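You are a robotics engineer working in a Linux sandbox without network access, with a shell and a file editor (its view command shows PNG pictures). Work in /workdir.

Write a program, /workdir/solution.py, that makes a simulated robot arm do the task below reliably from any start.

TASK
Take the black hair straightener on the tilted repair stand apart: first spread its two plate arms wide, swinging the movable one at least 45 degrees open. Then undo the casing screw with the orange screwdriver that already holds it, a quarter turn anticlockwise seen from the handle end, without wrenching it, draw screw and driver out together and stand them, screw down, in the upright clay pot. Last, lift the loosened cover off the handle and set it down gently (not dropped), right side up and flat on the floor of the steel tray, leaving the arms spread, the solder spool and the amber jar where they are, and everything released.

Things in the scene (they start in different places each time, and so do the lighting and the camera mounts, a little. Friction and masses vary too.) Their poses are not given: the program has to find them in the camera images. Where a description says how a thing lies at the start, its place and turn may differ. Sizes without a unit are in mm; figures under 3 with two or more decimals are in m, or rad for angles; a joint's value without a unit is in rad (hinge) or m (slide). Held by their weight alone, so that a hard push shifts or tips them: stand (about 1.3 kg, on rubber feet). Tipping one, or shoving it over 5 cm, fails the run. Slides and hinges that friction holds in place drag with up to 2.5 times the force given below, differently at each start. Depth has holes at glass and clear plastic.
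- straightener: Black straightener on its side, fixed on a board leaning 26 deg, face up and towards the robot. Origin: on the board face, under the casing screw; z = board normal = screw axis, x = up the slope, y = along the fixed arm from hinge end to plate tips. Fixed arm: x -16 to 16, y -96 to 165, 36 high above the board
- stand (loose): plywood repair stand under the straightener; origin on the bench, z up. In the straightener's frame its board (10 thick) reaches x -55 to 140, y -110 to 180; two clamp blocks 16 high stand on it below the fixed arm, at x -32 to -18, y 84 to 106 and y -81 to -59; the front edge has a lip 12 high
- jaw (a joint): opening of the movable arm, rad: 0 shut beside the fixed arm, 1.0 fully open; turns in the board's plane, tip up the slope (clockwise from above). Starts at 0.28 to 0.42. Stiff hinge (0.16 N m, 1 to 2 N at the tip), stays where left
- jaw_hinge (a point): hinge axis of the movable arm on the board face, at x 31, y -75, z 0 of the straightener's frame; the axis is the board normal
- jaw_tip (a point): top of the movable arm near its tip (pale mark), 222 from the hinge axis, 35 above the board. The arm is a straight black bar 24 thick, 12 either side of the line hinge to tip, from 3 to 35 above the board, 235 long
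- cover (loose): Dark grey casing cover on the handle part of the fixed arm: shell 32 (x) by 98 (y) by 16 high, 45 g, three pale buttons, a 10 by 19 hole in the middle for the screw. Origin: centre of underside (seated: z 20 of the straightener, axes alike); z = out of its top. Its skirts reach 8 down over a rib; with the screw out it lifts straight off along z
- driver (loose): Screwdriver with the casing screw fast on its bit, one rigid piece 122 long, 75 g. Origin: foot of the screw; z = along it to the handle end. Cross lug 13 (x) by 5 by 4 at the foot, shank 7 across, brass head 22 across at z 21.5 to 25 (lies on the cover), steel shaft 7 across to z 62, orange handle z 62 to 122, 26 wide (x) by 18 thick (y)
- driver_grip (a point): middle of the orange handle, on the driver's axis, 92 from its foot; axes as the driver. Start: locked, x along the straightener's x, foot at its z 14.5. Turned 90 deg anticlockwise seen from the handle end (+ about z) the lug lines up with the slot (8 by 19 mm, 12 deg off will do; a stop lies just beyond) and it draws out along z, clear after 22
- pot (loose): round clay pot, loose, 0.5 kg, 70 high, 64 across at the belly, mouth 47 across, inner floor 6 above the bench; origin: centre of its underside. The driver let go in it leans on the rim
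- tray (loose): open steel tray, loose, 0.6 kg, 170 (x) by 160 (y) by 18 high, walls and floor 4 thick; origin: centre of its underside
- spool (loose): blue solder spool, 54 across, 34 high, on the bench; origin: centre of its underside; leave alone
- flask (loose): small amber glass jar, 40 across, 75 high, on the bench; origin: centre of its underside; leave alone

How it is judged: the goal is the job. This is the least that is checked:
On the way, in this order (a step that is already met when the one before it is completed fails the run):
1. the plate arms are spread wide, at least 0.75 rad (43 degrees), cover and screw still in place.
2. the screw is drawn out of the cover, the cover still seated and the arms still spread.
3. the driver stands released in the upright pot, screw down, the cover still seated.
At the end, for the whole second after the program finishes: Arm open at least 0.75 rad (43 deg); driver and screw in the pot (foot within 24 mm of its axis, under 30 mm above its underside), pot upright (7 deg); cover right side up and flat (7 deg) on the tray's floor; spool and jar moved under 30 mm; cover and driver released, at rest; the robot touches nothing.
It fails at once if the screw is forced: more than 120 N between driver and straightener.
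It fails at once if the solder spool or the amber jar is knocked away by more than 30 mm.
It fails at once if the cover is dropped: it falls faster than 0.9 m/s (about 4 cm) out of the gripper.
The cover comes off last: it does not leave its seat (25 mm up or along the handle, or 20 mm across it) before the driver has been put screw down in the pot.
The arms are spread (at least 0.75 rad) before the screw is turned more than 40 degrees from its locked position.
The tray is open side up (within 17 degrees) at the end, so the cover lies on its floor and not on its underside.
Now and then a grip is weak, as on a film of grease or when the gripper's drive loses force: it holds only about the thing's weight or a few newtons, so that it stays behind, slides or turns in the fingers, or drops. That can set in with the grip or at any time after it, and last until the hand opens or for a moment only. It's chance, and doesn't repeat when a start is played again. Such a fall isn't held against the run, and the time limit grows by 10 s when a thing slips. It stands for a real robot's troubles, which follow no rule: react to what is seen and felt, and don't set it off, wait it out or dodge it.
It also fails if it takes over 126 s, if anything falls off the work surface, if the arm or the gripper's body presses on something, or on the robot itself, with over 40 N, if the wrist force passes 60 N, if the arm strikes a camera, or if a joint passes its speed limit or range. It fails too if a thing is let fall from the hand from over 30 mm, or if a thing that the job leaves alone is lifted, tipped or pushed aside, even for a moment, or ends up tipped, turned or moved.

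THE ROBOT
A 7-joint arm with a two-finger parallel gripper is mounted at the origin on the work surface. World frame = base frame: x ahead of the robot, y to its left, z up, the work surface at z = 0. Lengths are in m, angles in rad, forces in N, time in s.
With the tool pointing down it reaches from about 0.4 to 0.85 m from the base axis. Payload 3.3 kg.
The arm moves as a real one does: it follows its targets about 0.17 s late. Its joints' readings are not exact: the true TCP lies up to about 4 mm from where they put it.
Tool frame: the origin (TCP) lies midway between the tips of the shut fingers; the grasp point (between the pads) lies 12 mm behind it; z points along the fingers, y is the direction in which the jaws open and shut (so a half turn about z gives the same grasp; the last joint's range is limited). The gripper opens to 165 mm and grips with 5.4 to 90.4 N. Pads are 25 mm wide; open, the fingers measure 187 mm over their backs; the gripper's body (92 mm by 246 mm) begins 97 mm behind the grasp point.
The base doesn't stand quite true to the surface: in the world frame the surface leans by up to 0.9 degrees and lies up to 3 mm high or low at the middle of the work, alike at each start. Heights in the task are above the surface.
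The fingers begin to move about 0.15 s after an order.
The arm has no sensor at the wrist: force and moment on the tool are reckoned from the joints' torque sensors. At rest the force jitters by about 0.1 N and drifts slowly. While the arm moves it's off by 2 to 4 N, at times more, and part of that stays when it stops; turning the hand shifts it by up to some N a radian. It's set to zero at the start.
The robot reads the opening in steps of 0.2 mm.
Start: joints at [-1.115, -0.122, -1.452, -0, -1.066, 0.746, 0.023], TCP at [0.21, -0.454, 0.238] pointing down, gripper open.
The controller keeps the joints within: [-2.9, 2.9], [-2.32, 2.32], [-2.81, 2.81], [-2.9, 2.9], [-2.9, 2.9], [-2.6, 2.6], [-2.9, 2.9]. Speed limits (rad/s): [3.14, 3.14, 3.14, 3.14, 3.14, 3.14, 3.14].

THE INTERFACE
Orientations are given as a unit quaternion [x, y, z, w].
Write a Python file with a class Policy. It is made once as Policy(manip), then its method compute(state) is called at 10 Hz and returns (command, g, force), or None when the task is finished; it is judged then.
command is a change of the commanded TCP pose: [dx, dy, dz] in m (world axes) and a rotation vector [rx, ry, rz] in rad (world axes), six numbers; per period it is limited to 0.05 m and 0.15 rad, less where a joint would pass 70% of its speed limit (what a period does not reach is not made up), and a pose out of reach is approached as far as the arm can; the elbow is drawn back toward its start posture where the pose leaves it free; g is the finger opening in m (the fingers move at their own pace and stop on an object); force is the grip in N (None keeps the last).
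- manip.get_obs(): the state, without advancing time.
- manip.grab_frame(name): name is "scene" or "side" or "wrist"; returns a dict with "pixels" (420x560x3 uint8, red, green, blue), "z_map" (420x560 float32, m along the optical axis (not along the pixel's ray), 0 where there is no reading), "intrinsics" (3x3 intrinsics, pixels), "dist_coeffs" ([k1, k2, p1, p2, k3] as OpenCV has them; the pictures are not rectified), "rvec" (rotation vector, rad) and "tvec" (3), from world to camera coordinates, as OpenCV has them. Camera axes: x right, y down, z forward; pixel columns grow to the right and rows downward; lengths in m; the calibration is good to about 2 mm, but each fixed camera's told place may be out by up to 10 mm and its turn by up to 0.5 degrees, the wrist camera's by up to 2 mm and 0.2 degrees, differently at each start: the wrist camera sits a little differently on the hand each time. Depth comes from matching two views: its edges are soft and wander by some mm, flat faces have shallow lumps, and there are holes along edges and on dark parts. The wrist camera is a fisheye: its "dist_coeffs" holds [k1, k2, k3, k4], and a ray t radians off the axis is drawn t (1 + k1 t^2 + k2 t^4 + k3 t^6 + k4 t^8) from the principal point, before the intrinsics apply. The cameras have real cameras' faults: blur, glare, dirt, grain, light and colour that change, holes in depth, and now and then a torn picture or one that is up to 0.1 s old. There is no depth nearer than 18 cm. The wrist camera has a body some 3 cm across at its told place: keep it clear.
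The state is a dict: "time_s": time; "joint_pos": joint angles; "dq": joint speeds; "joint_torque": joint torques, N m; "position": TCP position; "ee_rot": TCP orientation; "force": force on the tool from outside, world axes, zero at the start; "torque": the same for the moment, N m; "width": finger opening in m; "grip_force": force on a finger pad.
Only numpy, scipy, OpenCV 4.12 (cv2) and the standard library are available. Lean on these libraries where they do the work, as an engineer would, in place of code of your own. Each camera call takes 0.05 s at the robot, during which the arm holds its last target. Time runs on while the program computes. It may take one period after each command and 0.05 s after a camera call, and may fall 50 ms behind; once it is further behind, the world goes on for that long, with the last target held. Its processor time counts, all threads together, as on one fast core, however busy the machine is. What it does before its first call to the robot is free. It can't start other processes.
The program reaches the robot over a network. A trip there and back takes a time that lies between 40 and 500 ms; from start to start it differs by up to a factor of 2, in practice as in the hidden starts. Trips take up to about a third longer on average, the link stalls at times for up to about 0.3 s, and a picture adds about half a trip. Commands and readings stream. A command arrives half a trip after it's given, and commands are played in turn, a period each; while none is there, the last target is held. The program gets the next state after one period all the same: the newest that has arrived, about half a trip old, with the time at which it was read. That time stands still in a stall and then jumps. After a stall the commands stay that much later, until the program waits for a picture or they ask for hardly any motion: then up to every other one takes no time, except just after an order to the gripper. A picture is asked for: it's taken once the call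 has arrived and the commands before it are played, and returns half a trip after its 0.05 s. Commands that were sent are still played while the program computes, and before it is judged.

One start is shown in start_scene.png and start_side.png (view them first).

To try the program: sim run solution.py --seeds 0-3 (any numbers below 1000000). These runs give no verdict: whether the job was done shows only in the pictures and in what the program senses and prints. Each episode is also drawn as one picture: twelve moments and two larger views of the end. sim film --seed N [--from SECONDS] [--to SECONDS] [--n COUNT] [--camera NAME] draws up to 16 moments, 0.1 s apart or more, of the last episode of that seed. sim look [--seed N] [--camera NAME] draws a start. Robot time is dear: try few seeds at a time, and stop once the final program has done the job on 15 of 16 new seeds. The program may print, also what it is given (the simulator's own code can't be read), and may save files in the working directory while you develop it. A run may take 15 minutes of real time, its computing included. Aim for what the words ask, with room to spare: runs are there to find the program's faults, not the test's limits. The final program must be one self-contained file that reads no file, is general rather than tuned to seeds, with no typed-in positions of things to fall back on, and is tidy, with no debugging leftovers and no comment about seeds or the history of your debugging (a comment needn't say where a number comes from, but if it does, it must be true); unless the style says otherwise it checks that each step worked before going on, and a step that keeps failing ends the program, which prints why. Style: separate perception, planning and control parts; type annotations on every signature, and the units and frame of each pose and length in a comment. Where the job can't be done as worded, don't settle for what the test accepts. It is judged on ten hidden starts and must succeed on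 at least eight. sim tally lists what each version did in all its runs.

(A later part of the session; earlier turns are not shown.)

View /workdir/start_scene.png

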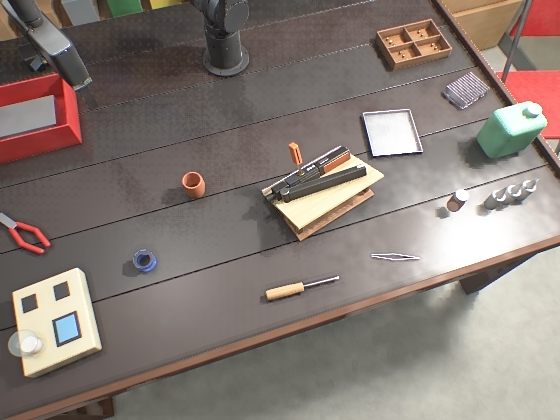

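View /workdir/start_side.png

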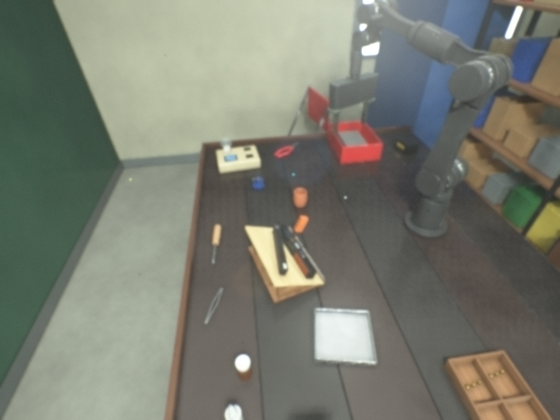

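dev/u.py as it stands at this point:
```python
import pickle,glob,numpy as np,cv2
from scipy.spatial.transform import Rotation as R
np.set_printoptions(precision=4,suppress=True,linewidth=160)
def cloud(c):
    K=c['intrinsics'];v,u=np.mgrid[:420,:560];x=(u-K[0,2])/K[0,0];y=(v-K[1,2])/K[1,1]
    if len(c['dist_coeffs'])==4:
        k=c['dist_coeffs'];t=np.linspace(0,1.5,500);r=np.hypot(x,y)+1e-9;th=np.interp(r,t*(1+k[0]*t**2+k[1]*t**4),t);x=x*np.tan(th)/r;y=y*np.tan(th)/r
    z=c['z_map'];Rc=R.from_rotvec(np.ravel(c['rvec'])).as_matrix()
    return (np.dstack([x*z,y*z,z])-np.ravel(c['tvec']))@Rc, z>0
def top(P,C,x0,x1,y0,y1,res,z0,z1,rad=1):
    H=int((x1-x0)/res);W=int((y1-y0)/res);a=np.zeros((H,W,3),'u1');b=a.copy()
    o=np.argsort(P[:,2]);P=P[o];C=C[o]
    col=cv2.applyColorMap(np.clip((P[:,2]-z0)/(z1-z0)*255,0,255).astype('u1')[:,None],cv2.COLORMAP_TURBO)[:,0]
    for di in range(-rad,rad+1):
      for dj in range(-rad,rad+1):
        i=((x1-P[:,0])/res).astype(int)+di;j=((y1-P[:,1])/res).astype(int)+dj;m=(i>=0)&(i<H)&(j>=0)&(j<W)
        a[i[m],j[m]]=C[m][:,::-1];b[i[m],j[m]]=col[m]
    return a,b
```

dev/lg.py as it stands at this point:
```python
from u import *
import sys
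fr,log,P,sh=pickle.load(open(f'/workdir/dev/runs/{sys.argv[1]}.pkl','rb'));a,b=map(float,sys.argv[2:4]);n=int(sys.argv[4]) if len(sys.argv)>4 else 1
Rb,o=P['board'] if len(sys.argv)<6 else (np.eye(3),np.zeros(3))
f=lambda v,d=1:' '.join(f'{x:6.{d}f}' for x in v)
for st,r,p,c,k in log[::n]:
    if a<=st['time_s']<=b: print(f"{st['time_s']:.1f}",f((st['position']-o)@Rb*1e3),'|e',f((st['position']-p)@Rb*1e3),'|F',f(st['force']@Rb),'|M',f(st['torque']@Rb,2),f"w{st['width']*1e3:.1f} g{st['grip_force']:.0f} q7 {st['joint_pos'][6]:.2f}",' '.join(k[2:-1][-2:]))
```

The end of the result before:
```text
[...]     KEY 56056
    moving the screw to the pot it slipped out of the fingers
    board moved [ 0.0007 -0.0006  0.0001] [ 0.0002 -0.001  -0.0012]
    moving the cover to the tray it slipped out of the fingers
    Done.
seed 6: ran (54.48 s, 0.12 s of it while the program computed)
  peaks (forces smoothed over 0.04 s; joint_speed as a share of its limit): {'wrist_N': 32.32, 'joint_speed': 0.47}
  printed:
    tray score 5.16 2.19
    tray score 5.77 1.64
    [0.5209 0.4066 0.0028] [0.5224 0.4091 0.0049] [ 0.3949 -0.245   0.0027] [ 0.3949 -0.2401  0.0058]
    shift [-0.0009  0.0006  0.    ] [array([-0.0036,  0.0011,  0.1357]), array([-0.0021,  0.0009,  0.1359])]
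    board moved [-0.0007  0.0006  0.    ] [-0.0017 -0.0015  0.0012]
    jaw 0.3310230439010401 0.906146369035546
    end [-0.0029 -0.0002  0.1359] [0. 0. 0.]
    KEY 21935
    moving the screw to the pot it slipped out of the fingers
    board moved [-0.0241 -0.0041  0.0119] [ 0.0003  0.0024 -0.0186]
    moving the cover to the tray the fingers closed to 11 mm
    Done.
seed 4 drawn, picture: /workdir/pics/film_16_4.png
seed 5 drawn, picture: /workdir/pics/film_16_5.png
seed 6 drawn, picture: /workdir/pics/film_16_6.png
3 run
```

```bash
cd /workdir/dev; mkdir -p old; cp runs/* old/; cat > a8.py <<'E'
from u import *
from per import *
import sys
Z=np.zeros(3);rows=[]
for a in sys.argv[1:]:
  k,ii=a.split(':')
  fr,log,P,sh=pickle.load(open(f'runs/{k}.pkl','rb'));print(k,[(n[0],round(t,1)) for n,t,_ in fr])
  for i in map(int,ii.split(',')):
    v=View(fr[i][2],Z);b=Pose(*P['board']);L=b.local(v.points)
    h=np.where((abs(L[...,0]-.04)<.1)&(abs(L[...,1]-.035)<.15)&(L[...,2]>-.01),L[...,2],v.points[...,2]);im=cv2.applyColorMap(np.clip((h+.005)/.05*255,0,255).astype('u1'),cv2.COLORMAP_TURBO);im[~v.valid]=0
    c=lambda a:cv2.resize(a[105:200,205:355],None,fx=4,fy=4,interpolation=0)
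    rows.append(np.vstack([c(fr[i][2]['pixels'][...,::-1]),c(im)]))
while len(rows)%3: rows.append(rows[0]*0)
cv2.imwrite('m.png',np.vstack([np.hstack(rows[i:i+3]) for i in range(0,len(rows),3)]))
E
python3 a8.py 94996:-3 76241:-3 56056:6,-3 21935:6,9; python3 lg.py 21935 40 52 4
```

View /workdir/dev/m.png

```text
94996 [('s', 0.0), ('w', 2.6), ('w', 5.3), ('w', 8.2), ('w', 11.0), ('w', 20.6), ('w', 39.9), ('w', 43.2), ('w', 54.1), ('w', 55.7), ('s', 55.7)]
76241 [('s', 0.0), ('w', 3.6), ('w', 8.5), ('w', 11.6), ('w', 14.7), ('w', 25.3), ('w', 44.4), ('w', 47.6), ('w', 59.3), ('w', 61.3), ('s', 61.3)]
56056 [('s', 0.0), ('w', 3.5), ('w', 8.9), ('w', 11.7), ('w', 15.0), ('w', 25.7), ('w', 40.3), ('w', 42.3), ('s', 42.3), ('w', 46.2), ('w', 59.4), ('w', 61.5), ('s', 61.5)]
21935 [('s', 0.0), ('w', 3.0), ('w', 5.9), ('w', 9.0), ('w', 12.0), ('w', 22.1), ('w', 35.8), ('w', 37.6), ('s', 37.6), ('w', 40.9), ('w', 49.7), ('w', 51.5), ('s', 51.5)]
40.2  -64.5   49.8  188.0 |e  -14.2   47.9   25.0 |F   -5.5   -0.9    1.6 |M   0.11   1.24   0.88 w55.0 g0 q7 0.33 reach:561 settle:550
40.6  -51.7    3.3  165.2 |e   -1.4    1.4    2.3 |F   -3.9    0.4    1.5 |M   0.31   1.09   0.61 w55.0 g0 q7 0.48 reach:561 settle:550
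41.5  -50.4    1.1  162.5 |e   -1.0   -0.7    0.2 |F   -4.5   -0.1    0.6 |M   0.05   1.31   0.62 w55.0 g0 q7 0.49 reach:559 move:532
41.9  -50.3    1.1  162.4 |e  -12.9   -0.3   10.2 |F   -4.6   -0.0    0.5 |M   0.03   1.35   0.63 w55.0 g0 q7 0.49 reach:559 move:532
42.3  -45.4   -0.1  154.2 |e  -22.7   -0.9   14.2 |F   -4.4   -2.1    1.4 |M  -0.13   1.26   0.56 w55.0 g0 q7 0.22 reach:559 move:532
42.7  -32.1   -0.6  142.9 |e  -24.0   -0.9   15.1 |F   -2.5   -3.4    1.4 |M  -0.24   1.08   0.45 w55.0 g0 q7 -0.23 reach:559 move:532
43.1  -17.5   -1.0  130.7 |e  -17.5   -1.0   53.5 |F   -4.5   -5.1    1.0 |M  -0.62   1.44   1.14 w55.0 g0 q7 -0.71 reach:559 move:532
43.5   -0.3   -0.2  104.3 |e   -0.3   -0.2   48.3 |F   -2.6   -5.5    2.4 |M  -0.64   1.34   1.14 w55.0 g0 q7 -1.14 reach:561 settle:550
43.9   -0.5   -1.7   58.1 |e   -0.5   -1.7    2.1 |F   -4.0   -4.3    1.2 |M  -0.46   1.56   1.06 w55.0 g0 q7 -1.18 reach:561 settle:550
44.3    0.7   -0.6   55.6 |e    0.7   -0.6   12.1 |F   -4.1   -5.0    0.2 |M  -0.75   1.34   1.17 w55.0 g0 q7 -1.18 move_cover:718 move:532
44.7    0.0   -0.5   53.3 |e    0.0   -0.5   29.8 |F   -3.1   -5.1    1.7 |M  -0.64   1.37   1.12 w55.0 g0 q7 -1.18 move_cover:718 move:532
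45.1   -0.3   -0.6   36.0 |e   -0.3   -0.6   15.0 |F   -2.5   -5.6    1.4 |M  -0.69   1.27   1.08 w55.0 g0 q7 -1.18 move_cover:719 settle:550
45.5   11.2   -0.6   24.7 |e   11.2   -0.6    3.7 |F    1.7   -7.7   16.4 |M  -1.24  -0.25   0.98 w55.0 g8 q7 -1.18 move_cover:719 settle:550
45.9   12.0   -0.1   23.8 |e   12.0   -0.1    2.8 |F    1.9   -7.7   13.2 |M  -1.29  -0.28   1.04 w55.0 g7 q7 -1.18 move_cover:719 settle:550
46.3   12.3   -0.1   23.6 |e   12.3   -0.1    2.6 |F    1.9   -7.3   13.5 |M  -1.21  -0.31   1.04 w55.0 g7 q7 -1.18 grasp:587 set_fingers:578
46.7   15.7    0.1   23.9 |e   15.7    0.1    2.9 |F    7.0   -9.8   15.9 |M  -1.81  -1.57   1.09 w46.2 g9 q7 -1.18 grasp:587 set_fingers:578
47.1   21.2    0.7   26.9 |e   11.3    0.5  -13.9 |F    5.6  -10.8   23.7 |M  -2.03  -1.45   1.36 w11.1 g16 q7 -1.18 reach:559 move:532
47.5   20.7    0.5   28.6 |e  -34.1   -0.5 -106.0 |F    4.9   -7.9   10.6 |M  -1.37  -0.87   1.33 w6.1 g5 q7 -1.18 reach:559 move:532
47.9   36.6   -0.1   92.9 |e   16.0    5.7  -48.2 |F   -2.2   -6.9    1.0 |M  -0.99   1.14   1.30 w0.4 g0 q7 -1.21 reach:559 move:532
48.3   33.8   -2.5  135.0 |e   47.5   10.2  -12.8 |F   -4.8   -4.0    2.3 |M  -0.20   1.52   1.05 w0.4 g0 q7 -0.89 reach:559 move:532
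48.7    9.1   -7.9  140.6 |e   55.0   11.2  -13.4 |F   -5.2   -3.6    1.1 |M  -0.22   1.22   1.06 w0.4 g0 q7 -0.58 reach:559 move:532
49.1  -26.5  -14.9  146.7 |e   25.8    5.5   -8.5 |F   -4.1   -1.2    1.9 |M   0.29   0.83   0.81 w0.4 g0 q7 -0.20 reach:561 settle:550
49.5  -49.3  -21.4  151.1 |e    3.0   -1.0   -4.1 |F   -4.7   -2.5    1.6 |M  -0.04   0.65   0.74 w0.4 g0 q7 0.00 reach:561 settle:550
50.4  -52.4  -21.1  154.7 |e   30.1    5.7  -21.9 |F   -4.8   -1.1    0.7 |M  -0.05   0.61   0.72 w0.4 g0 q7 0.03 reach:559 move:532
50.8  -66.1  -24.4  165.3 |e   66.5   13.2  -46.9 |F   -2.4   -0.0    2.0 |M   0.43   0.27   0.43 w0.4 g0 q7 0.03 reach:559 move:532
51.2 -123.0  -36.7  206.5 |e    9.7    0.9   -5.7 |F   -4.7   -0.6    0.9 |M   0.01   0.58   0.60 w0.4 g0 q7 0.03 reach:561 settle:550
```

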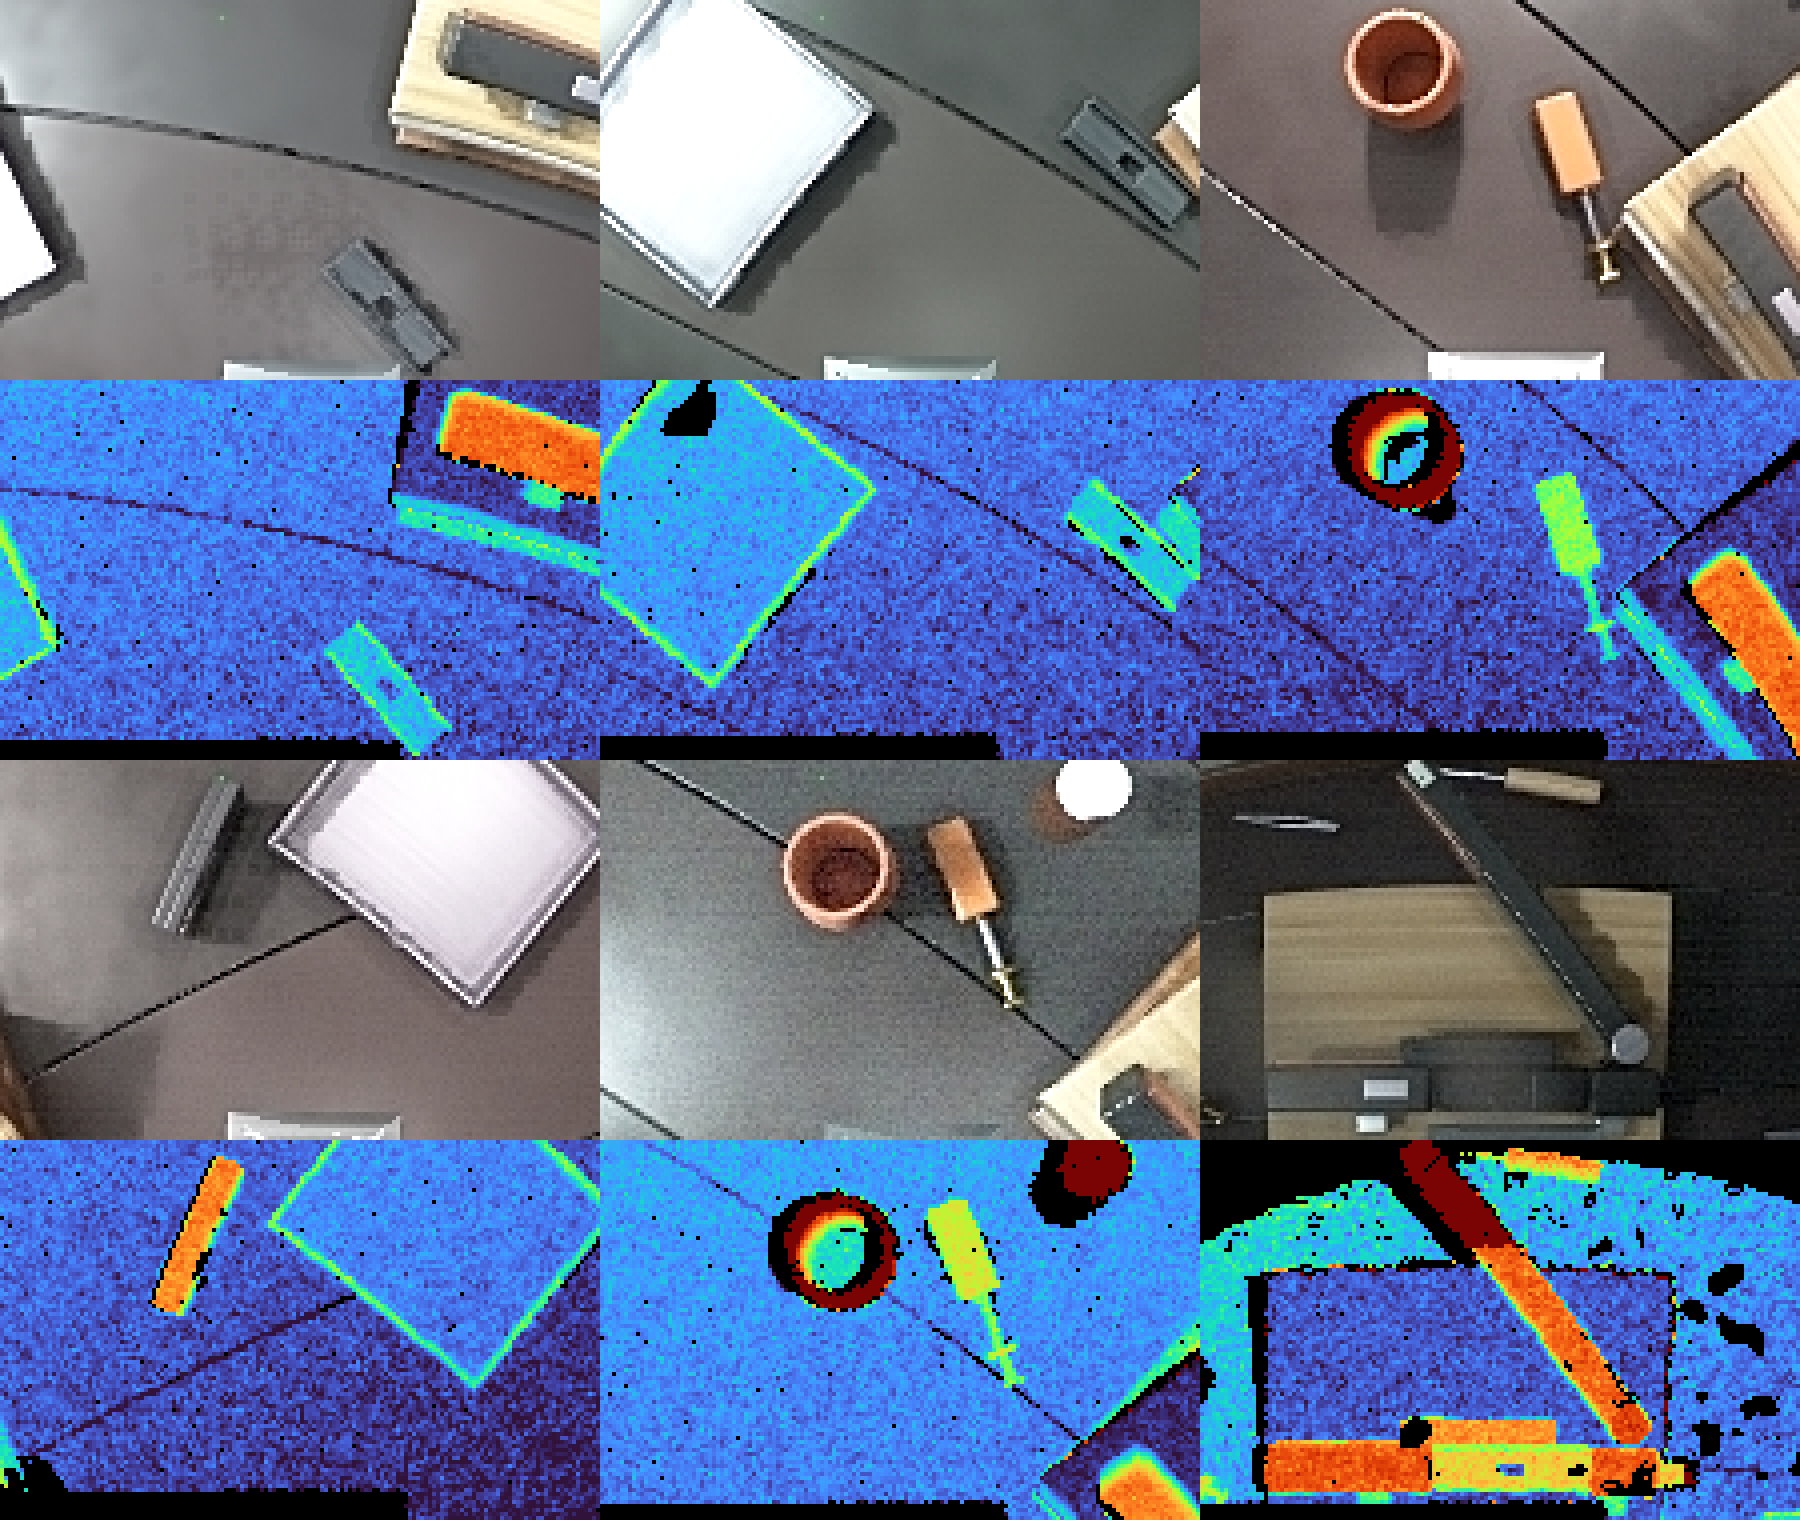

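```bash
cd /workdir/dev; python3 lg.py 21935 25.5 29.5 3; python3 lg.py 21935 29.5 34; cd ..; sim film --seed 6 --from 29.5 --to 34 --n 12 --camera side
```

```text
25.7   20.9    2.5   87.8 |e   -0.0   -1.1   -0.2 |F   -2.6    0.9    1.2 |M   0.29   0.95   0.46 w44.9 g0 q7 0.36 grasp:587 set_fingers:578
26.0   21.0    2.6   87.6 |e    0.1   -1.0   -0.4 |F   -2.7    0.7    1.3 |M   0.25   0.96   0.43 w44.9 g0 q7 0.36 grasp:587 set_fingers:578
26.3   21.0    2.6   87.5 |e    0.0   -1.0   -0.5 |F   -2.8    0.5    1.8 |M   0.24   0.97   0.41 w18.0 g10 q7 0.36 grasp:587 set_fingers:578
26.6   21.0    2.6   87.6 |e    0.0   -1.0   -0.5 |F   -2.9    0.4    1.7 |M   0.21   0.99   0.40 w18.0 g10 q7 0.36 grasp:591 wait:515
26.9   21.0    2.6   87.5 |e    0.1   -1.0   -0.5 |F   -2.9    0.1    3.0 |M   0.18   1.03   0.40 w17.8 g40 q7 0.36 move_driver:695 move:532
27.2   21.0    2.7   87.5 |e    0.0   -0.9   -0.5 |F   -2.6    0.2    3.2 |M   0.29   0.91   0.34 w17.8 g40 q7 0.34 move_driver:695 move:532
27.5   21.0    3.2   87.5 |e    0.0   -0.3   -0.6 |F   -2.8   -0.5    4.3 |M  -0.01   1.15   0.33 w17.8 g40 q7 0.21 move_driver:695 move:532
27.8   21.0    4.4   87.4 |e    0.0    0.9   -0.6 |F   -6.3   -1.5    9.4 |M   0.09   1.57   0.97 w17.8 g40 q7 0.03 move_driver:695 move:532
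28.1   21.0    4.6   87.4 |e    0.1    1.0   -0.6 |F   -5.1   -4.4   11.4 |M  -0.34   1.44   0.79 w17.8 g40 q7 -0.15 move_driver:695 move:532
28.4   21.1    4.7   87.4 |e    0.1    1.2   -0.6 |F   -4.7   -2.5    8.8 |M  -0.52   1.41   0.88 w17.8 g40 q7 -0.32 move_driver:695 move:532
28.7   21.2    4.9   87.4 |e    0.2    1.4   -0.6 |F   -5.7   -5.5    8.0 |M  -1.00   1.48   1.21 w17.8 g40 q7 -0.50 move_driver:695 move:532
29.0   21.3    5.2   87.4 |e    0.4    1.6   -0.6 |F   -4.4   -5.8    9.5 |M  -0.78   1.36   1.19 w17.8 g40 q7 -0.67 move_driver:695 move:532
29.3   21.4    5.4   87.4 |e    0.5    1.9   -0.6 |F   -5.2   -5.7    9.7 |M  -0.67   1.50   1.40 w17.8 g40 q7 -0.84 move_driver:695 move:532
29.5   21.5    5.6   87.4 |e    0.6    2.1   -0.6 |F   -3.9   -5.4    9.3 |M  -0.67   1.26   1.25 w17.8 g40 q7 -0.96 move_driver:696 settle:550
29.6   21.6    5.7   87.4 |e    0.6    2.1   -0.6 |F   -2.1   -3.9    7.2 |M  -0.67   0.79   0.83 w17.8 g40 q7 -1.01 move_driver:696 settle:550
29.7   21.7    5.8   87.4 |e    0.7    2.2   -0.6 |F   -2.1   -6.4    8.1 |M  -0.92   0.90   1.21 w17.8 g40 q7 -1.08 move_driver:696 settle:550
29.8   21.7    5.9   87.4 |e    0.8    2.3   -0.6 |F   -2.2   -6.3    9.8 |M  -0.64   1.18   1.23 w17.8 g40 q7 -1.14 move_driver:696 settle:550
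29.9   21.8    5.9   87.4 |e    0.8    2.4   -0.6 |F   -3.9   -5.2   10.7 |M  -0.40   1.54   1.32 w17.8 g40 q7 -1.18 move_driver:696 settle:550
30.0   21.8    5.9   87.4 |e    0.8    2.4   -0.6 |F   -2.9   -4.3   10.9 |M  -0.25   1.44   1.12 w17.8 g40 q7 -1.20 move_driver:696 settle:550
30.1   21.8    5.9   87.4 |e    0.8    2.4   -0.6 |F   -3.0   -4.4   10.2 |M  -0.31   1.35   1.11 w17.8 g40 q7 -1.21 move_driver:696 settle:550
30.2   21.8    6.0   87.4 |e    0.8    2.4   -0.6 |F   -2.8   -4.4   10.4 |M  -0.32   1.35   1.13 w17.8 g40 q7 -1.21 move_driver:696 settle:550
30.3   21.8    6.0   87.4 |e    0.8    2.4   -1.6 |F   -2.8   -4.9   10.2 |M  -0.40   1.31   1.18 w17.8 g40 q7 -1.22 move_driver:697 move:532
30.4   21.8    5.9   87.4 |e    0.9    2.4   -3.5 |F   -3.0   -4.9   10.4 |M  -0.39   1.35   1.18 w17.8 g40 q7 -1.22 move_driver:697 move:532
30.5   21.8    6.0   87.4 |e    0.8    2.5   -5.4 |F   -3.1   -4.9   10.3 |M  -0.39   1.38   1.16 w17.8 g40 q7 -1.22 move_driver:697 move:532
30.6   21.8    6.0   87.5 |e    0.9    2.5   -7.3 |F   -3.2   -4.9    9.6 |M  -0.39   1.40   1.17 w17.8 g40 q7 -1.22 move_driver:697 move:532
30.7   21.8    6.0   87.5 |e    0.9    2.5   -9.2 |F   -2.9   -4.7    9.5 |M  -0.39   1.39   1.16 w17.8 g40 q7 -1.22 move_driver:697 move:532
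30.8   21.8    5.9   87.5 |e    0.9    2.5  -11.1 |F   -2.3   -4.8    7.3 |M  -0.32   1.17   1.15 w17.8 g40 q7 -1.22 move_driver:697 move:532
30.8   21.8    5.9   87.5 |e    0.9    2.5  -13.0 |F   -2.0   -4.3    5.0 |M  -0.28   1.10   1.15 w17.8 g40 q7 -1.22 move_driver:697 move:532
31.0   20.5    5.4   88.5 |e   -0.4    1.9  -14.0 |F   -1.6   -3.0   -2.6 |M   0.15   0.93   1.10 w17.8 g40 q7 -1.22 move_driver:697 move:532
31.1   17.8    3.8   90.2 |e   -3.1    0.4  -14.1 |F   -4.8   -3.1   -4.1 |M  -0.00   1.70   1.14 w17.8 g40 q7 -1.22 move_driver:697 move:532
31.2   16.0    2.6   91.7 |e    0.0    0.0    0.0 |F   -6.4   -4.5   -6.2 |M  -0.32   2.27   1.24 w17.8 g40 q7 -1.22 move_driver:697 move:535
31.3   14.9    1.7   93.4 |e   -1.2   -0.8   -1.3 |F   -8.2   -4.9   -7.3 |M  -0.52   2.83   1.18 w17.8 g40 q7 -1.22 move_driver:698 move:532
31.4   15.6    1.5   95.3 |e   -0.5   -1.0   -5.4 |F   -8.9   -5.0   -8.1 |M  -0.61   2.84   1.30 w17.8 g40 q7 -1.22 move_driver:698 move:532
31.5   18.6    1.5   98.7 |e    2.5   -1.0  -11.0 |F   -9.2   -5.7   -7.5 |M  -0.58   2.94   1.55 w17.8 g40 q7 -1.22 move_driver:698 move:532
31.6   19.6    1.3  100.8 |e    3.5   -1.0  -20.9 |F   -9.4   -5.4   -8.4 |M  -0.71   2.81   1.48 w17.8 g40 q7 -1.22 move_driver:698 move:532
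31.7   19.3    1.3  100.7 |e    3.0   -1.0  -33.0 |F  -10.0   -5.5   -4.1 |M  -0.65   3.15   1.50 w17.8 g40 q7 -1.22 move_driver:698 move:532
31.8   15.6    1.4   97.7 |e   -0.7   -0.8  -45.0 |F  -12.2   -6.2   -7.3 |M  -0.87   3.57   1.51 w17.8 g40 q7 -1.22 move_driver:698 move:532
31.9   15.1    1.4   97.3 |e   -1.2   -0.7  -51.4 |F  -11.4   -5.6   -6.6 |M  -0.85   3.42   1.45 w17.8 g40 q7 -1.22 move_driver:698 move:532
32.0   16.8    1.2   99.8 |e    0.5   -0.9  -51.9 |F   -7.9   -4.1  -11.5 |M  -0.45   2.45   1.32 w17.8 g40 q7 -1.22 move_driver:698 move:532
32.1   16.3    0.7  107.9 |e   -3.3   -1.5  -50.2 |F   -8.5   -5.0   -8.4 |M  -0.55   2.94   1.34 w17.8 g40 q7 -1.22 reach:559 move:532
32.2   14.3    0.8  119.7 |e  -11.7   -1.5  -51.3 |F   -8.0   -5.8   -9.9 |M  -0.92   3.04   1.27 w17.8 g40 q7 -1.22 reach:559 move:532
32.3   16.5    1.0  132.2 |e  -16.9   -7.3  -52.6 |F   -8.4   -6.1    1.0 |M  -0.60   2.33   1.31 w17.8 g40 q7 -1.22 reach:559 move:532
32.4   23.3    3.1  143.4 |e  -12.2  -33.7  -40.0 |F   -1.8   -5.1    1.7 |M  -0.68   1.26   1.05 w17.8 g40 q7 -1.21 reach:559 move:532
32.5   21.0    3.3  148.6 |e  -16.6  -62.1  -33.4 |F   -3.7   -4.2    1.1 |M  -0.49   1.52   0.98 w17.8 g40 q7 -1.21 reach:559 move:532
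32.6   19.3    3.2  152.7 |e  -20.3  -90.8  -28.0 |F   -5.1   -5.1    0.3 |M  -0.62   1.68   1.20 w17.8 g40 q7 -1.21 reach:559 move:532
32.7   20.8    2.5  158.5 |e  -20.9 -120.1  -20.8 |F   -5.0   -5.8   -0.1 |M  -0.70   1.63   1.23 w17.8 g40 q7 -1.21 reach:559 move:532
32.8   27.3    2.5  171.2 |e  -16.5 -148.7   -6.8 |F   -3.3   -3.6   -0.2 |M  -0.43   1.29   0.73 w17.8 g40 q7 -1.21 reach:559 move:532
32.9   32.9   12.0  180.2 |e  -12.9 -167.8    3.7 |F   -4.4   -6.9    1.2 |M  -0.91   1.42   1.17 w17.8 g40 q7 -1.19 reach:559 move:532
33.0   35.2   27.4  182.6 |e  -12.7 -181.0    7.3 |F   -4.6   -7.1    0.3 |M  -1.01   1.36   1.41 w17.8 g40 q7 -1.15 reach:559 move:532
33.1   37.5   46.4  183.0 |e  -12.5 -190.5    9.1 |F   -3.7   -7.7    0.1 |M  -1.02   1.23   1.47 w17.8 g40 q7 -1.12 reach:559 move:532
33.2   41.5   90.1  181.8 |e  -10.5 -175.4    9.3 |F   -4.7   -7.0    1.7 |M  -0.66   1.51   1.51 w17.8 g40 q7 -1.04 reach:559 move:532
33.3   43.4  116.6  180.8 |e  -10.7 -177.5    9.6 |F   -3.9   -6.5    0.9 |M  -0.65   1.25   1.43 w17.8 g40 q7 -1.01 reach:559 move:532
33.4   44.8  138.7  179.9 |e  -11.4 -184.1   10.1 |F   -4.0   -5.4    2.6 |M  -0.36   1.44   1.35 w17.8 g40 q7 -0.98 reach:559 move:532
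33.5   46.8  164.9  178.7 |e  -11.5 -186.5   10.3 |F   -3.5   -5.6    1.0 |M  -0.47   1.12   1.30 w17.8 g40 q7 -0.96 reach:559 move:532
33.6   49.3  196.1  177.3 |e   -7.1 -170.0   15.6 |F   -3.9   -7.3    1.8 |M  -0.64   1.04   1.70 w21.1 g0 q7 -0.93 reach:559 move:532
33.7   51.0  217.6  176.4 |e    1.1 -148.3   27.5 |F   -5.5   -6.1    2.0 |M  -0.45   1.20   1.66 w21.7 g0 q7 -0.91 reach:559 move:532
33.8   54.0  258.2  174.5 |e    7.2 -107.6   32.0 |F   -3.2   -7.8    3.3 |M  -0.41   1.15   1.79 w21.9 g0 q7 -0.88 reach:559 move:532
33.9   56.5  291.6  172.9 |e    9.8  -74.3   30.3 |F   -3.2   -5.7    3.7 |M  -0.13   1.10   1.40 w21.7 g0 q7 -0.86 reach:561 settle:550
picture: /workdir/pics/part_0_6.png
```

View /workdir/pics/part_0_6.png

```bash
cd /workdir/dev; for k in 94996 76241 56056; do echo $k; python3 lg.py $k 20 40 3 | grep -E "grasp|driver:69[5678]"; done
```

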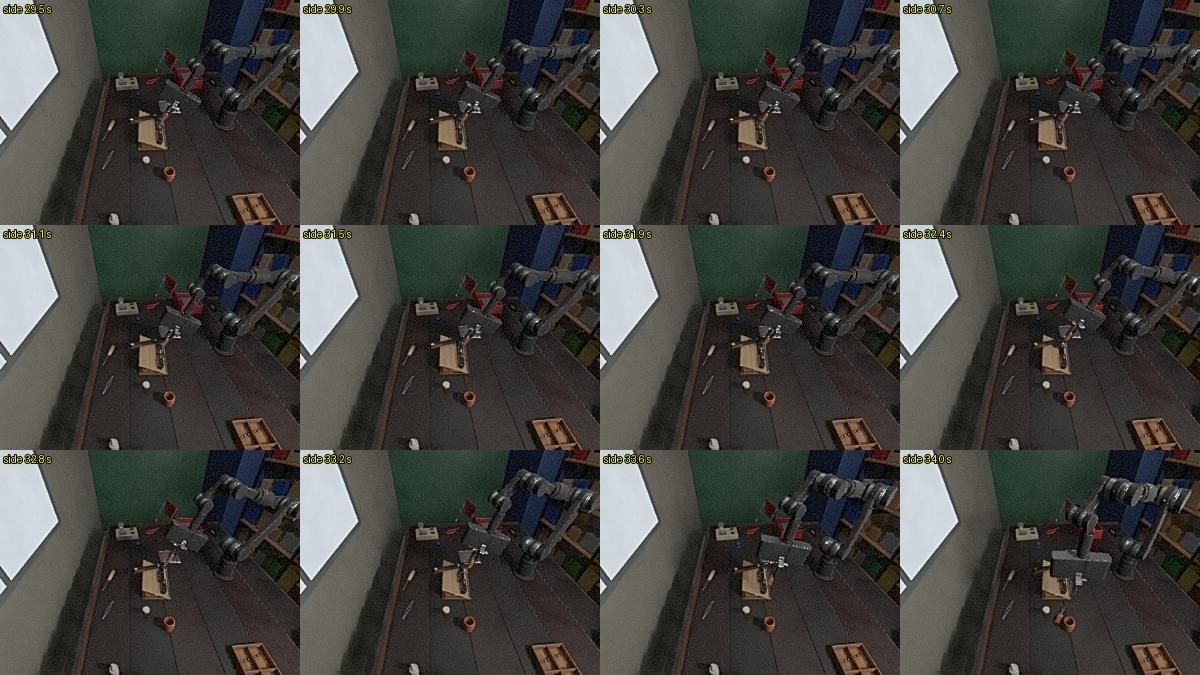

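```text
94996
24.2    0.7    0.3  100.0 |e    1.0    0.1   -0.0 |F   -2.7    0.3    0.1 |M   0.02   0.89   0.00 w44.9 g0 q7 -0.40 grasp:587 set_fingers:578
24.4    0.8    0.3   99.9 |e    1.1    0.1   -0.1 |F   -2.8    0.7    0.5 |M   0.02   0.91   0.00 w26.5 g0 q7 -0.40 grasp:587 set_fingers:578
24.7    0.8    0.3   99.9 |e    1.1    0.1   -0.2 |F   -3.0    0.6    1.4 |M   0.06   0.99   0.00 w18.0 g10 q7 -0.40 grasp:591 wait:515
25.1    0.8    0.3   99.8 |e    1.1    0.1   -0.2 |F   -3.0    1.2    2.1 |M   0.15   1.00  -0.00 w17.8 g40 q7 -0.39 move_driver:695 move:532
25.4    0.8    0.3   99.8 |e    1.1    0.2   -0.2 |F   -2.4    0.7    2.7 |M   0.12   0.93  -0.00 w17.8 g40 q7 -0.41 move_driver:695 move:532
25.7    0.8    0.6   99.8 |e    1.1    0.5   -0.3 |F   -3.4   -0.1    4.4 |M   0.12   1.04   0.03 w17.8 g40 q7 -0.54 move_driver:695 move:532
26.0    0.9    0.6   99.8 |e    1.1    0.5   -0.3 |F   -2.4    0.1    4.7 |M   0.17   0.94  -0.00 w17.8 g40 q7 -0.71 move_driver:695 move:532
26.3    0.8    0.4   99.7 |e    1.1    0.3   -0.3 |F   -4.2    0.8    5.8 |M   0.20   1.10  -0.05 w17.8 g40 q7 -0.89 move_driver:695 move:532
26.6    0.7    0.1   99.7 |e    1.0   -0.0   -0.3 |F   -3.1    0.3    5.1 |M   0.16   1.00  -0.04 w17.8 g40 q7 -1.06 move_driver:695 move:532
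26.9    0.6   -0.3   99.7 |e    0.9   -0.5   -0.3 |F   -3.4   -1.2    5.1 |M   0.06   1.03  -0.02 w17.8 g40 q7 -1.23 move_driver:695 move:532
27.2    0.5   -0.9   99.8 |e    0.8   -1.1   -0.3 |F   -2.7   -2.2    4.7 |M   0.01   0.94   0.01 w17.8 g40 q7 -1.41 move_driver:695 move:532
27.5    0.4   -1.6   99.8 |e    0.6   -1.7   -0.3 |F   -5.1   -1.1    3.8 |M   0.08   1.09  -0.13 w17.8 g40 q7 -1.58 move_driver:695 move:532
27.7    0.2   -1.9   99.8 |e    0.5   -2.1   -0.2 |F   -3.9   -2.5    2.9 |M  -0.08   1.03  -0.09 w17.8 g40 q7 -1.75 move_driver:696 settle:550
28.1    0.1   -2.1   99.8 |e    0.4   -2.3   -0.2 |F   -4.8   -3.5    5.2 |M  -0.27   1.16  -0.14 w17.8 g40 q7 -1.92 move_driver:696 settle:550
28.4    0.1   -2.2   99.8 |e    0.4   -2.3   -1.2 |F   -4.0   -3.6    5.0 |M  -0.32   1.13  -0.12 w17.8 g40 q7 -1.96 move_driver:697 move:532
28.7    0.1   -2.1   99.8 |e    0.4   -2.3   -7.0 |F   -4.1   -3.3    4.9 |M  -0.29   1.13  -0.11 w17.8 g40 q7 -1.96 move_driver:697 move:532
29.0   -0.2   -0.5  101.3 |e    0.1   -0.6  -11.2 |F   -1.8   -4.2   -3.1 |M  -0.27   0.42  -0.09 w17.8 g40 q7 -1.97 move_driver:697 move:532
29.3   -0.1    3.3  107.2 |e    0.2    3.2  -11.1 |F   -3.7   -2.2   -2.6 |M  -0.07   0.86  -0.13 w17.8 g40 q7 -1.97 move_driver:697 move:532
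29.5   -0.4   -0.5  113.7 |e   -0.1   -0.6  -10.4 |F   -2.2   -2.1   -2.7 |M  -0.07   0.89  -0.04 w17.8 g40 q7 -1.97 move_driver:697 move:532
29.9    0.3   -0.1  120.3 |e    0.6   -0.2  -16.0 |F   -1.9   -1.2   -1.4 |M  -0.05   0.89  -0.05 w17.8 g40 q7 -1.97 move_driver:698 move:532
30.2    0.5    1.2  125.5 |e    0.8    1.1  -48.3 |F   -1.8   -2.5   -1.4 |M  -0.16   0.88  -0.03 w17.8 g40 q7 -1.97 move_driver:698 move:532
76241
29.2   -0.9    0.6   99.7 |e   -0.1   -0.2    0.1 |F    1.8    1.4   -0.2 |M   0.20   0.44  -0.00 w44.9 g0 q7 0.28 grasp:587 set_fingers:578
29.5   -1.0    0.6   99.5 |e   -0.1   -0.2   -0.1 |F    1.5    1.1   -0.5 |M   0.18   0.50  -0.00 w44.9 g0 q7 0.28 grasp:587 set_fingers:578
29.8   -0.9    0.7   99.5 |e   -0.1   -0.1   -0.1 |F    1.2    1.4   -0.3 |M   0.16   0.58   0.01 w18.0 g10 q7 0.28 grasp:591 wait:515
30.1   -0.9    0.7   99.4 |e   -0.1   -0.1   -0.2 |F    0.9    1.0    0.6 |M   0.09   0.66   0.01 w18.0 g10 q7 0.28 move_driver:695 move:532
30.3   -0.9    0.7   99.4 |e   -0.1   -0.1   -0.2 |F    0.8    1.5    0.6 |M   0.22   0.68   0.02 w17.8 g40 q7 0.28 move_driver:695 move:532
30.7   -0.9    0.7   99.5 |e   -0.1   -0.1   -0.2 |F    1.2    2.6    0.2 |M   0.37   0.65   0.04 w17.8 g40 q7 0.26 move_driver:695 move:532
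31.0   -0.9    0.7   99.4 |e   -0.1   -0.1   -0.2 |F    0.2    0.8    0.4 |M   0.07   0.80  -0.02 w17.8 g40 q7 0.11 move_driver:695 move:532
31.3   -0.9    0.8   99.4 |e   -0.1   -0.0   -0.2 |F    2.4    1.3    0.3 |M   0.14   0.45  -0.11 w17.8 g40 q7 -0.04 move_driver:695 move:532
31.6   -0.9    0.9   99.4 |e   -0.0    0.1   -0.2 |F    3.3    0.7    2.7 |M   0.11   0.27  -0.19 w17.8 g40 q7 -0.23 move_driver:695 move:532
31.9   -0.8    1.0   99.4 |e    0.0    0.2   -0.2 |F    4.9    0.4    4.6 |M   0.15  -0.03  -0.29 w17.8 g40 q7 -0.40 move_driver:695 move:532
32.2   -0.7    1.1   99.4 |e    0.2    0.3   -0.3 |F    3.2    1.3    5.5 |M   0.25   0.19  -0.17 w17.8 g40 q7 -0.57 move_driver:695 move:532
32.5   -0.5    1.1   99.3 |e    0.4    0.3   -0.3 |F    3.2    3.7    5.0 |M   0.52   0.10  -0.18 w17.8 g40 q7 -0.76 move_driver:695 move:532
32.8   -0.3    1.2   99.3 |e    0.6    0.4   -0.3 |F    4.5    3.9    7.2 |M   0.68  -0.13  -0.27 w17.8 g40 q7 -0.93 move_driver:695 move:532
33.1   -0.0    1.2   99.3 |e    0.8    0.3   -0.3 |F    4.9    3.8    6.6 |M   0.66  -0.23  -0.28 w17.8 g40 q7 -1.11 move_driver:696 settle:550
33.4    0.2    1.2   99.4 |e    1.1    0.3   -0.2 |F    5.6    5.4    4.8 |M   0.84  -0.44  -0.37 w17.8 g40 q7 -1.24 move_driver:696 settle:550
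33.7    0.2    1.1   99.3 |e    1.1    0.3   -0.3 |F    6.5    5.3    4.2 |M   0.78  -0.62  -0.38 w17.8 g40 q7 -1.29 move_driver:696 settle:550
33.8    0.2    1.2   99.3 |e    1.1    0.3   -5.1 |F    6.8    5.0    4.3 |M   0.77  -0.67  -0.39 w17.8 g40 q7 -1.29 move_driver:697 move:532
34.3    0.2    1.2   99.3 |e    1.1    0.3  -10.9 |F    6.7    5.1    4.3 |M   0.78  -0.62  -0.39 w17.8 g40 q7 -1.29 move_driver:697 move:532
34.6   -0.0    0.9  100.2 |e    0.8    0.1  -15.8 |F    8.9    4.9   -8.9 |M   0.76  -1.30  -0.37 w17.8 g40 q7 -1.29 move_driver:697 move:532
34.9   -0.7   -1.3  107.5 |e    0.2   -2.1  -14.2 |F    9.7    3.5   -4.4 |M   0.36  -0.86  -0.36 w17.8 g40 q7 -1.29 move_driver:697 move:532
35.2   -1.9    0.3  114.0 |e   -1.1   -0.5  -14.4 |F    7.3    3.9   -3.4 |M   0.43  -0.94  -0.37 w17.8 g40 q7 -1.29 move_driver:698 move:532
35.5   -2.6    0.6  119.7 |e   -1.8   -0.2  -42.4 |F    4.8    3.2   -3.8 |M   0.28  -0.33  -0.32 w17.8 g40 q7 -1.29 move_driver:698 move:532
35.8   -2.6    0.8  125.4 |e   -1.8   -0.0  -59.2 |F    3.4    4.6   -3.5 |M   0.57   0.14  -0.33 w17.8 g40 q7 -1.29 move_driver:698 move:532
56056
29.7   -1.8   -0.9   99.9 |e   -0.5   -1.7   -0.1 |F   -3.7   -3.9    1.7 |M  -1.50   1.66  -1.08 w44.9 g0 q7 0.72 grasp:587 set_fingers:578
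30.0   -1.7   -0.5   99.7 |e   -0.4   -1.3   -0.3 |F   -3.7   -4.1    1.9 |M  -1.59   1.62  -1.10 w44.9 g0 q7 0.72 grasp:587 set_fingers:578
30.3   -1.9    0.0   99.7 |e   -0.7   -0.7   -0.3 |F   -3.6   -3.5    1.4 |M  -1.37   1.63  -1.02 w44.7 g0 q7 0.72 grasp:587 set_fingers:578
30.6   -2.0    0.2   99.7 |e   -0.7   -0.6   -0.3 |F   -3.2   -3.4    1.8 |M  -1.29   1.49  -0.89 w18.0 g10 q7 0.72 grasp:591 wait:515
30.9   -2.0    0.2   99.7 |e   -0.7   -0.6   -0.3 |F   -3.0   -3.5    1.7 |M  -1.26   1.52  -0.88 w18.0 g10 q7 0.72 move_driver:695 move:532
31.2   -2.0    0.3   99.7 |e   -0.7   -0.5   -0.3 |F   -3.1   -3.7    2.4 |M  -1.35   1.56  -0.91 w17.8 g40 q7 0.72 move_driver:695 move:532
31.5   -2.0    0.3   99.7 |e   -0.7   -0.4   -0.3 |F   -3.0   -3.8    2.5 |M  -1.47   1.47  -0.96 w17.8 g40 q7 0.71 move_driver:695 move:532
31.7   -2.1    0.9   99.6 |e   -0.8    0.1   -0.4 |F   -2.6   -4.9    5.9 |M  -1.58   1.49  -1.05 w17.8 g40 q7 0.62 move_driver:695 move:532
32.1   -2.2    1.6   99.6 |e   -0.9    0.8   -0.5 |F   -1.1   -5.4    9.0 |M  -1.79   0.98  -1.03 w17.8 g40 q7 0.40 move_driver:695 move:532
32.4   -2.2    1.8   99.6 |e   -0.9    1.0   -0.5 |F   -1.5   -5.4    8.2 |M  -1.71   1.23  -1.12 w17.8 g40 q7 0.24 move_driver:695 move:532
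32.7   -2.1    2.1   99.6 |e   -0.9    1.3   -0.4 |F   -1.0   -5.6    7.7 |M  -1.79   1.07  -1.12 w17.8 g40 q7 0.05 move_driver:695 move:532
33.0   -2.1    2.3   99.6 |e   -0.8    1.5   -0.4 |F    0.2   -5.0    7.2 |M  -1.64   0.68  -0.97 w17.8 g40 q7 -0.12 move_driver:695 move:532
33.3   -2.0    2.6   99.6 |e   -0.7    1.8   -0.4 |F    2.5   -4.8    5.2 |M  -1.60   0.36  -0.95 w17.8 g40 q7 -0.29 move_driver:695 move:532
33.6   -1.9    2.9   99.6 |e   -0.6    2.1   -0.5 |F   -0.1   -6.1    5.9 |M  -1.98   0.91  -1.10 w17.8 g40 q7 -0.47 move_driver:695 move:532
33.9   -1.7    3.2   99.6 |e   -0.4    2.4   -0.4 |F    2.6   -5.0    5.9 |M  -1.68  -0.05  -1.08 w17.8 g40 q7 -0.63 move_driver:696 settle:550
34.2   -1.6    3.3   99.6 |e   -0.3    2.5   -0.4 |F    3.4   -4.3    6.9 |M  -1.31  -0.50  -0.96 w17.8 g40 q7 -0.81 move_driver:696 settle:550
34.5   -1.5    3.3   99.6 |e   -0.2    2.5   -1.4 |F    3.0   -4.3    5.8 |M  -1.46  -0.23  -0.92 w17.8 g40 q7 -0.84 move_driver:697 move:532
34.8   -1.5    3.3   99.7 |e   -0.2    2.5   -7.1 |F    3.3   -3.5    1.0 |M  -1.19  -0.38  -0.86 w17.8 g40 q7 -0.84 move_driver:697 move:532
35.1   -1.5    1.9   99.9 |e   -0.2    1.1  -12.6 |F    3.0   -2.9   -4.9 |M  -0.93  -0.26  -0.77 w17.8 g40 q7 -0.85 move_driver:697 move:532
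35.4   -2.0   -2.4  103.1 |e   -0.7   -3.2  -15.1 |F    3.8   -4.5   -2.7 |M  -1.54  -0.42  -0.74 w17.8 g40 q7 -0.84 move_driver:697 move:532
35.7   -2.6   -0.8  110.2 |e   -1.3   -1.6  -13.9 |F    3.5   -4.4   -1.5 |M  -1.41  -0.44  -0.72 w17.8 g40 q7 -0.84 move_driver:697 move:532
36.0   -3.7   -0.1  116.1 |e   -2.5   -0.9  -20.2 |F    0.8   -3.8   -2.1 |M  -1.35   0.62  -0.65 w17.8 g40 q7 -0.84 move_driver:698 move:532
36.3   -3.1    0.0  121.8 |e   -1.9   -0.7  -52.0 |F    0.4   -2.6   -1.5 |M  -0.92   0.73  -0.51 w17.8 g40 q7 -0.84 move_driver:698 move:532
```

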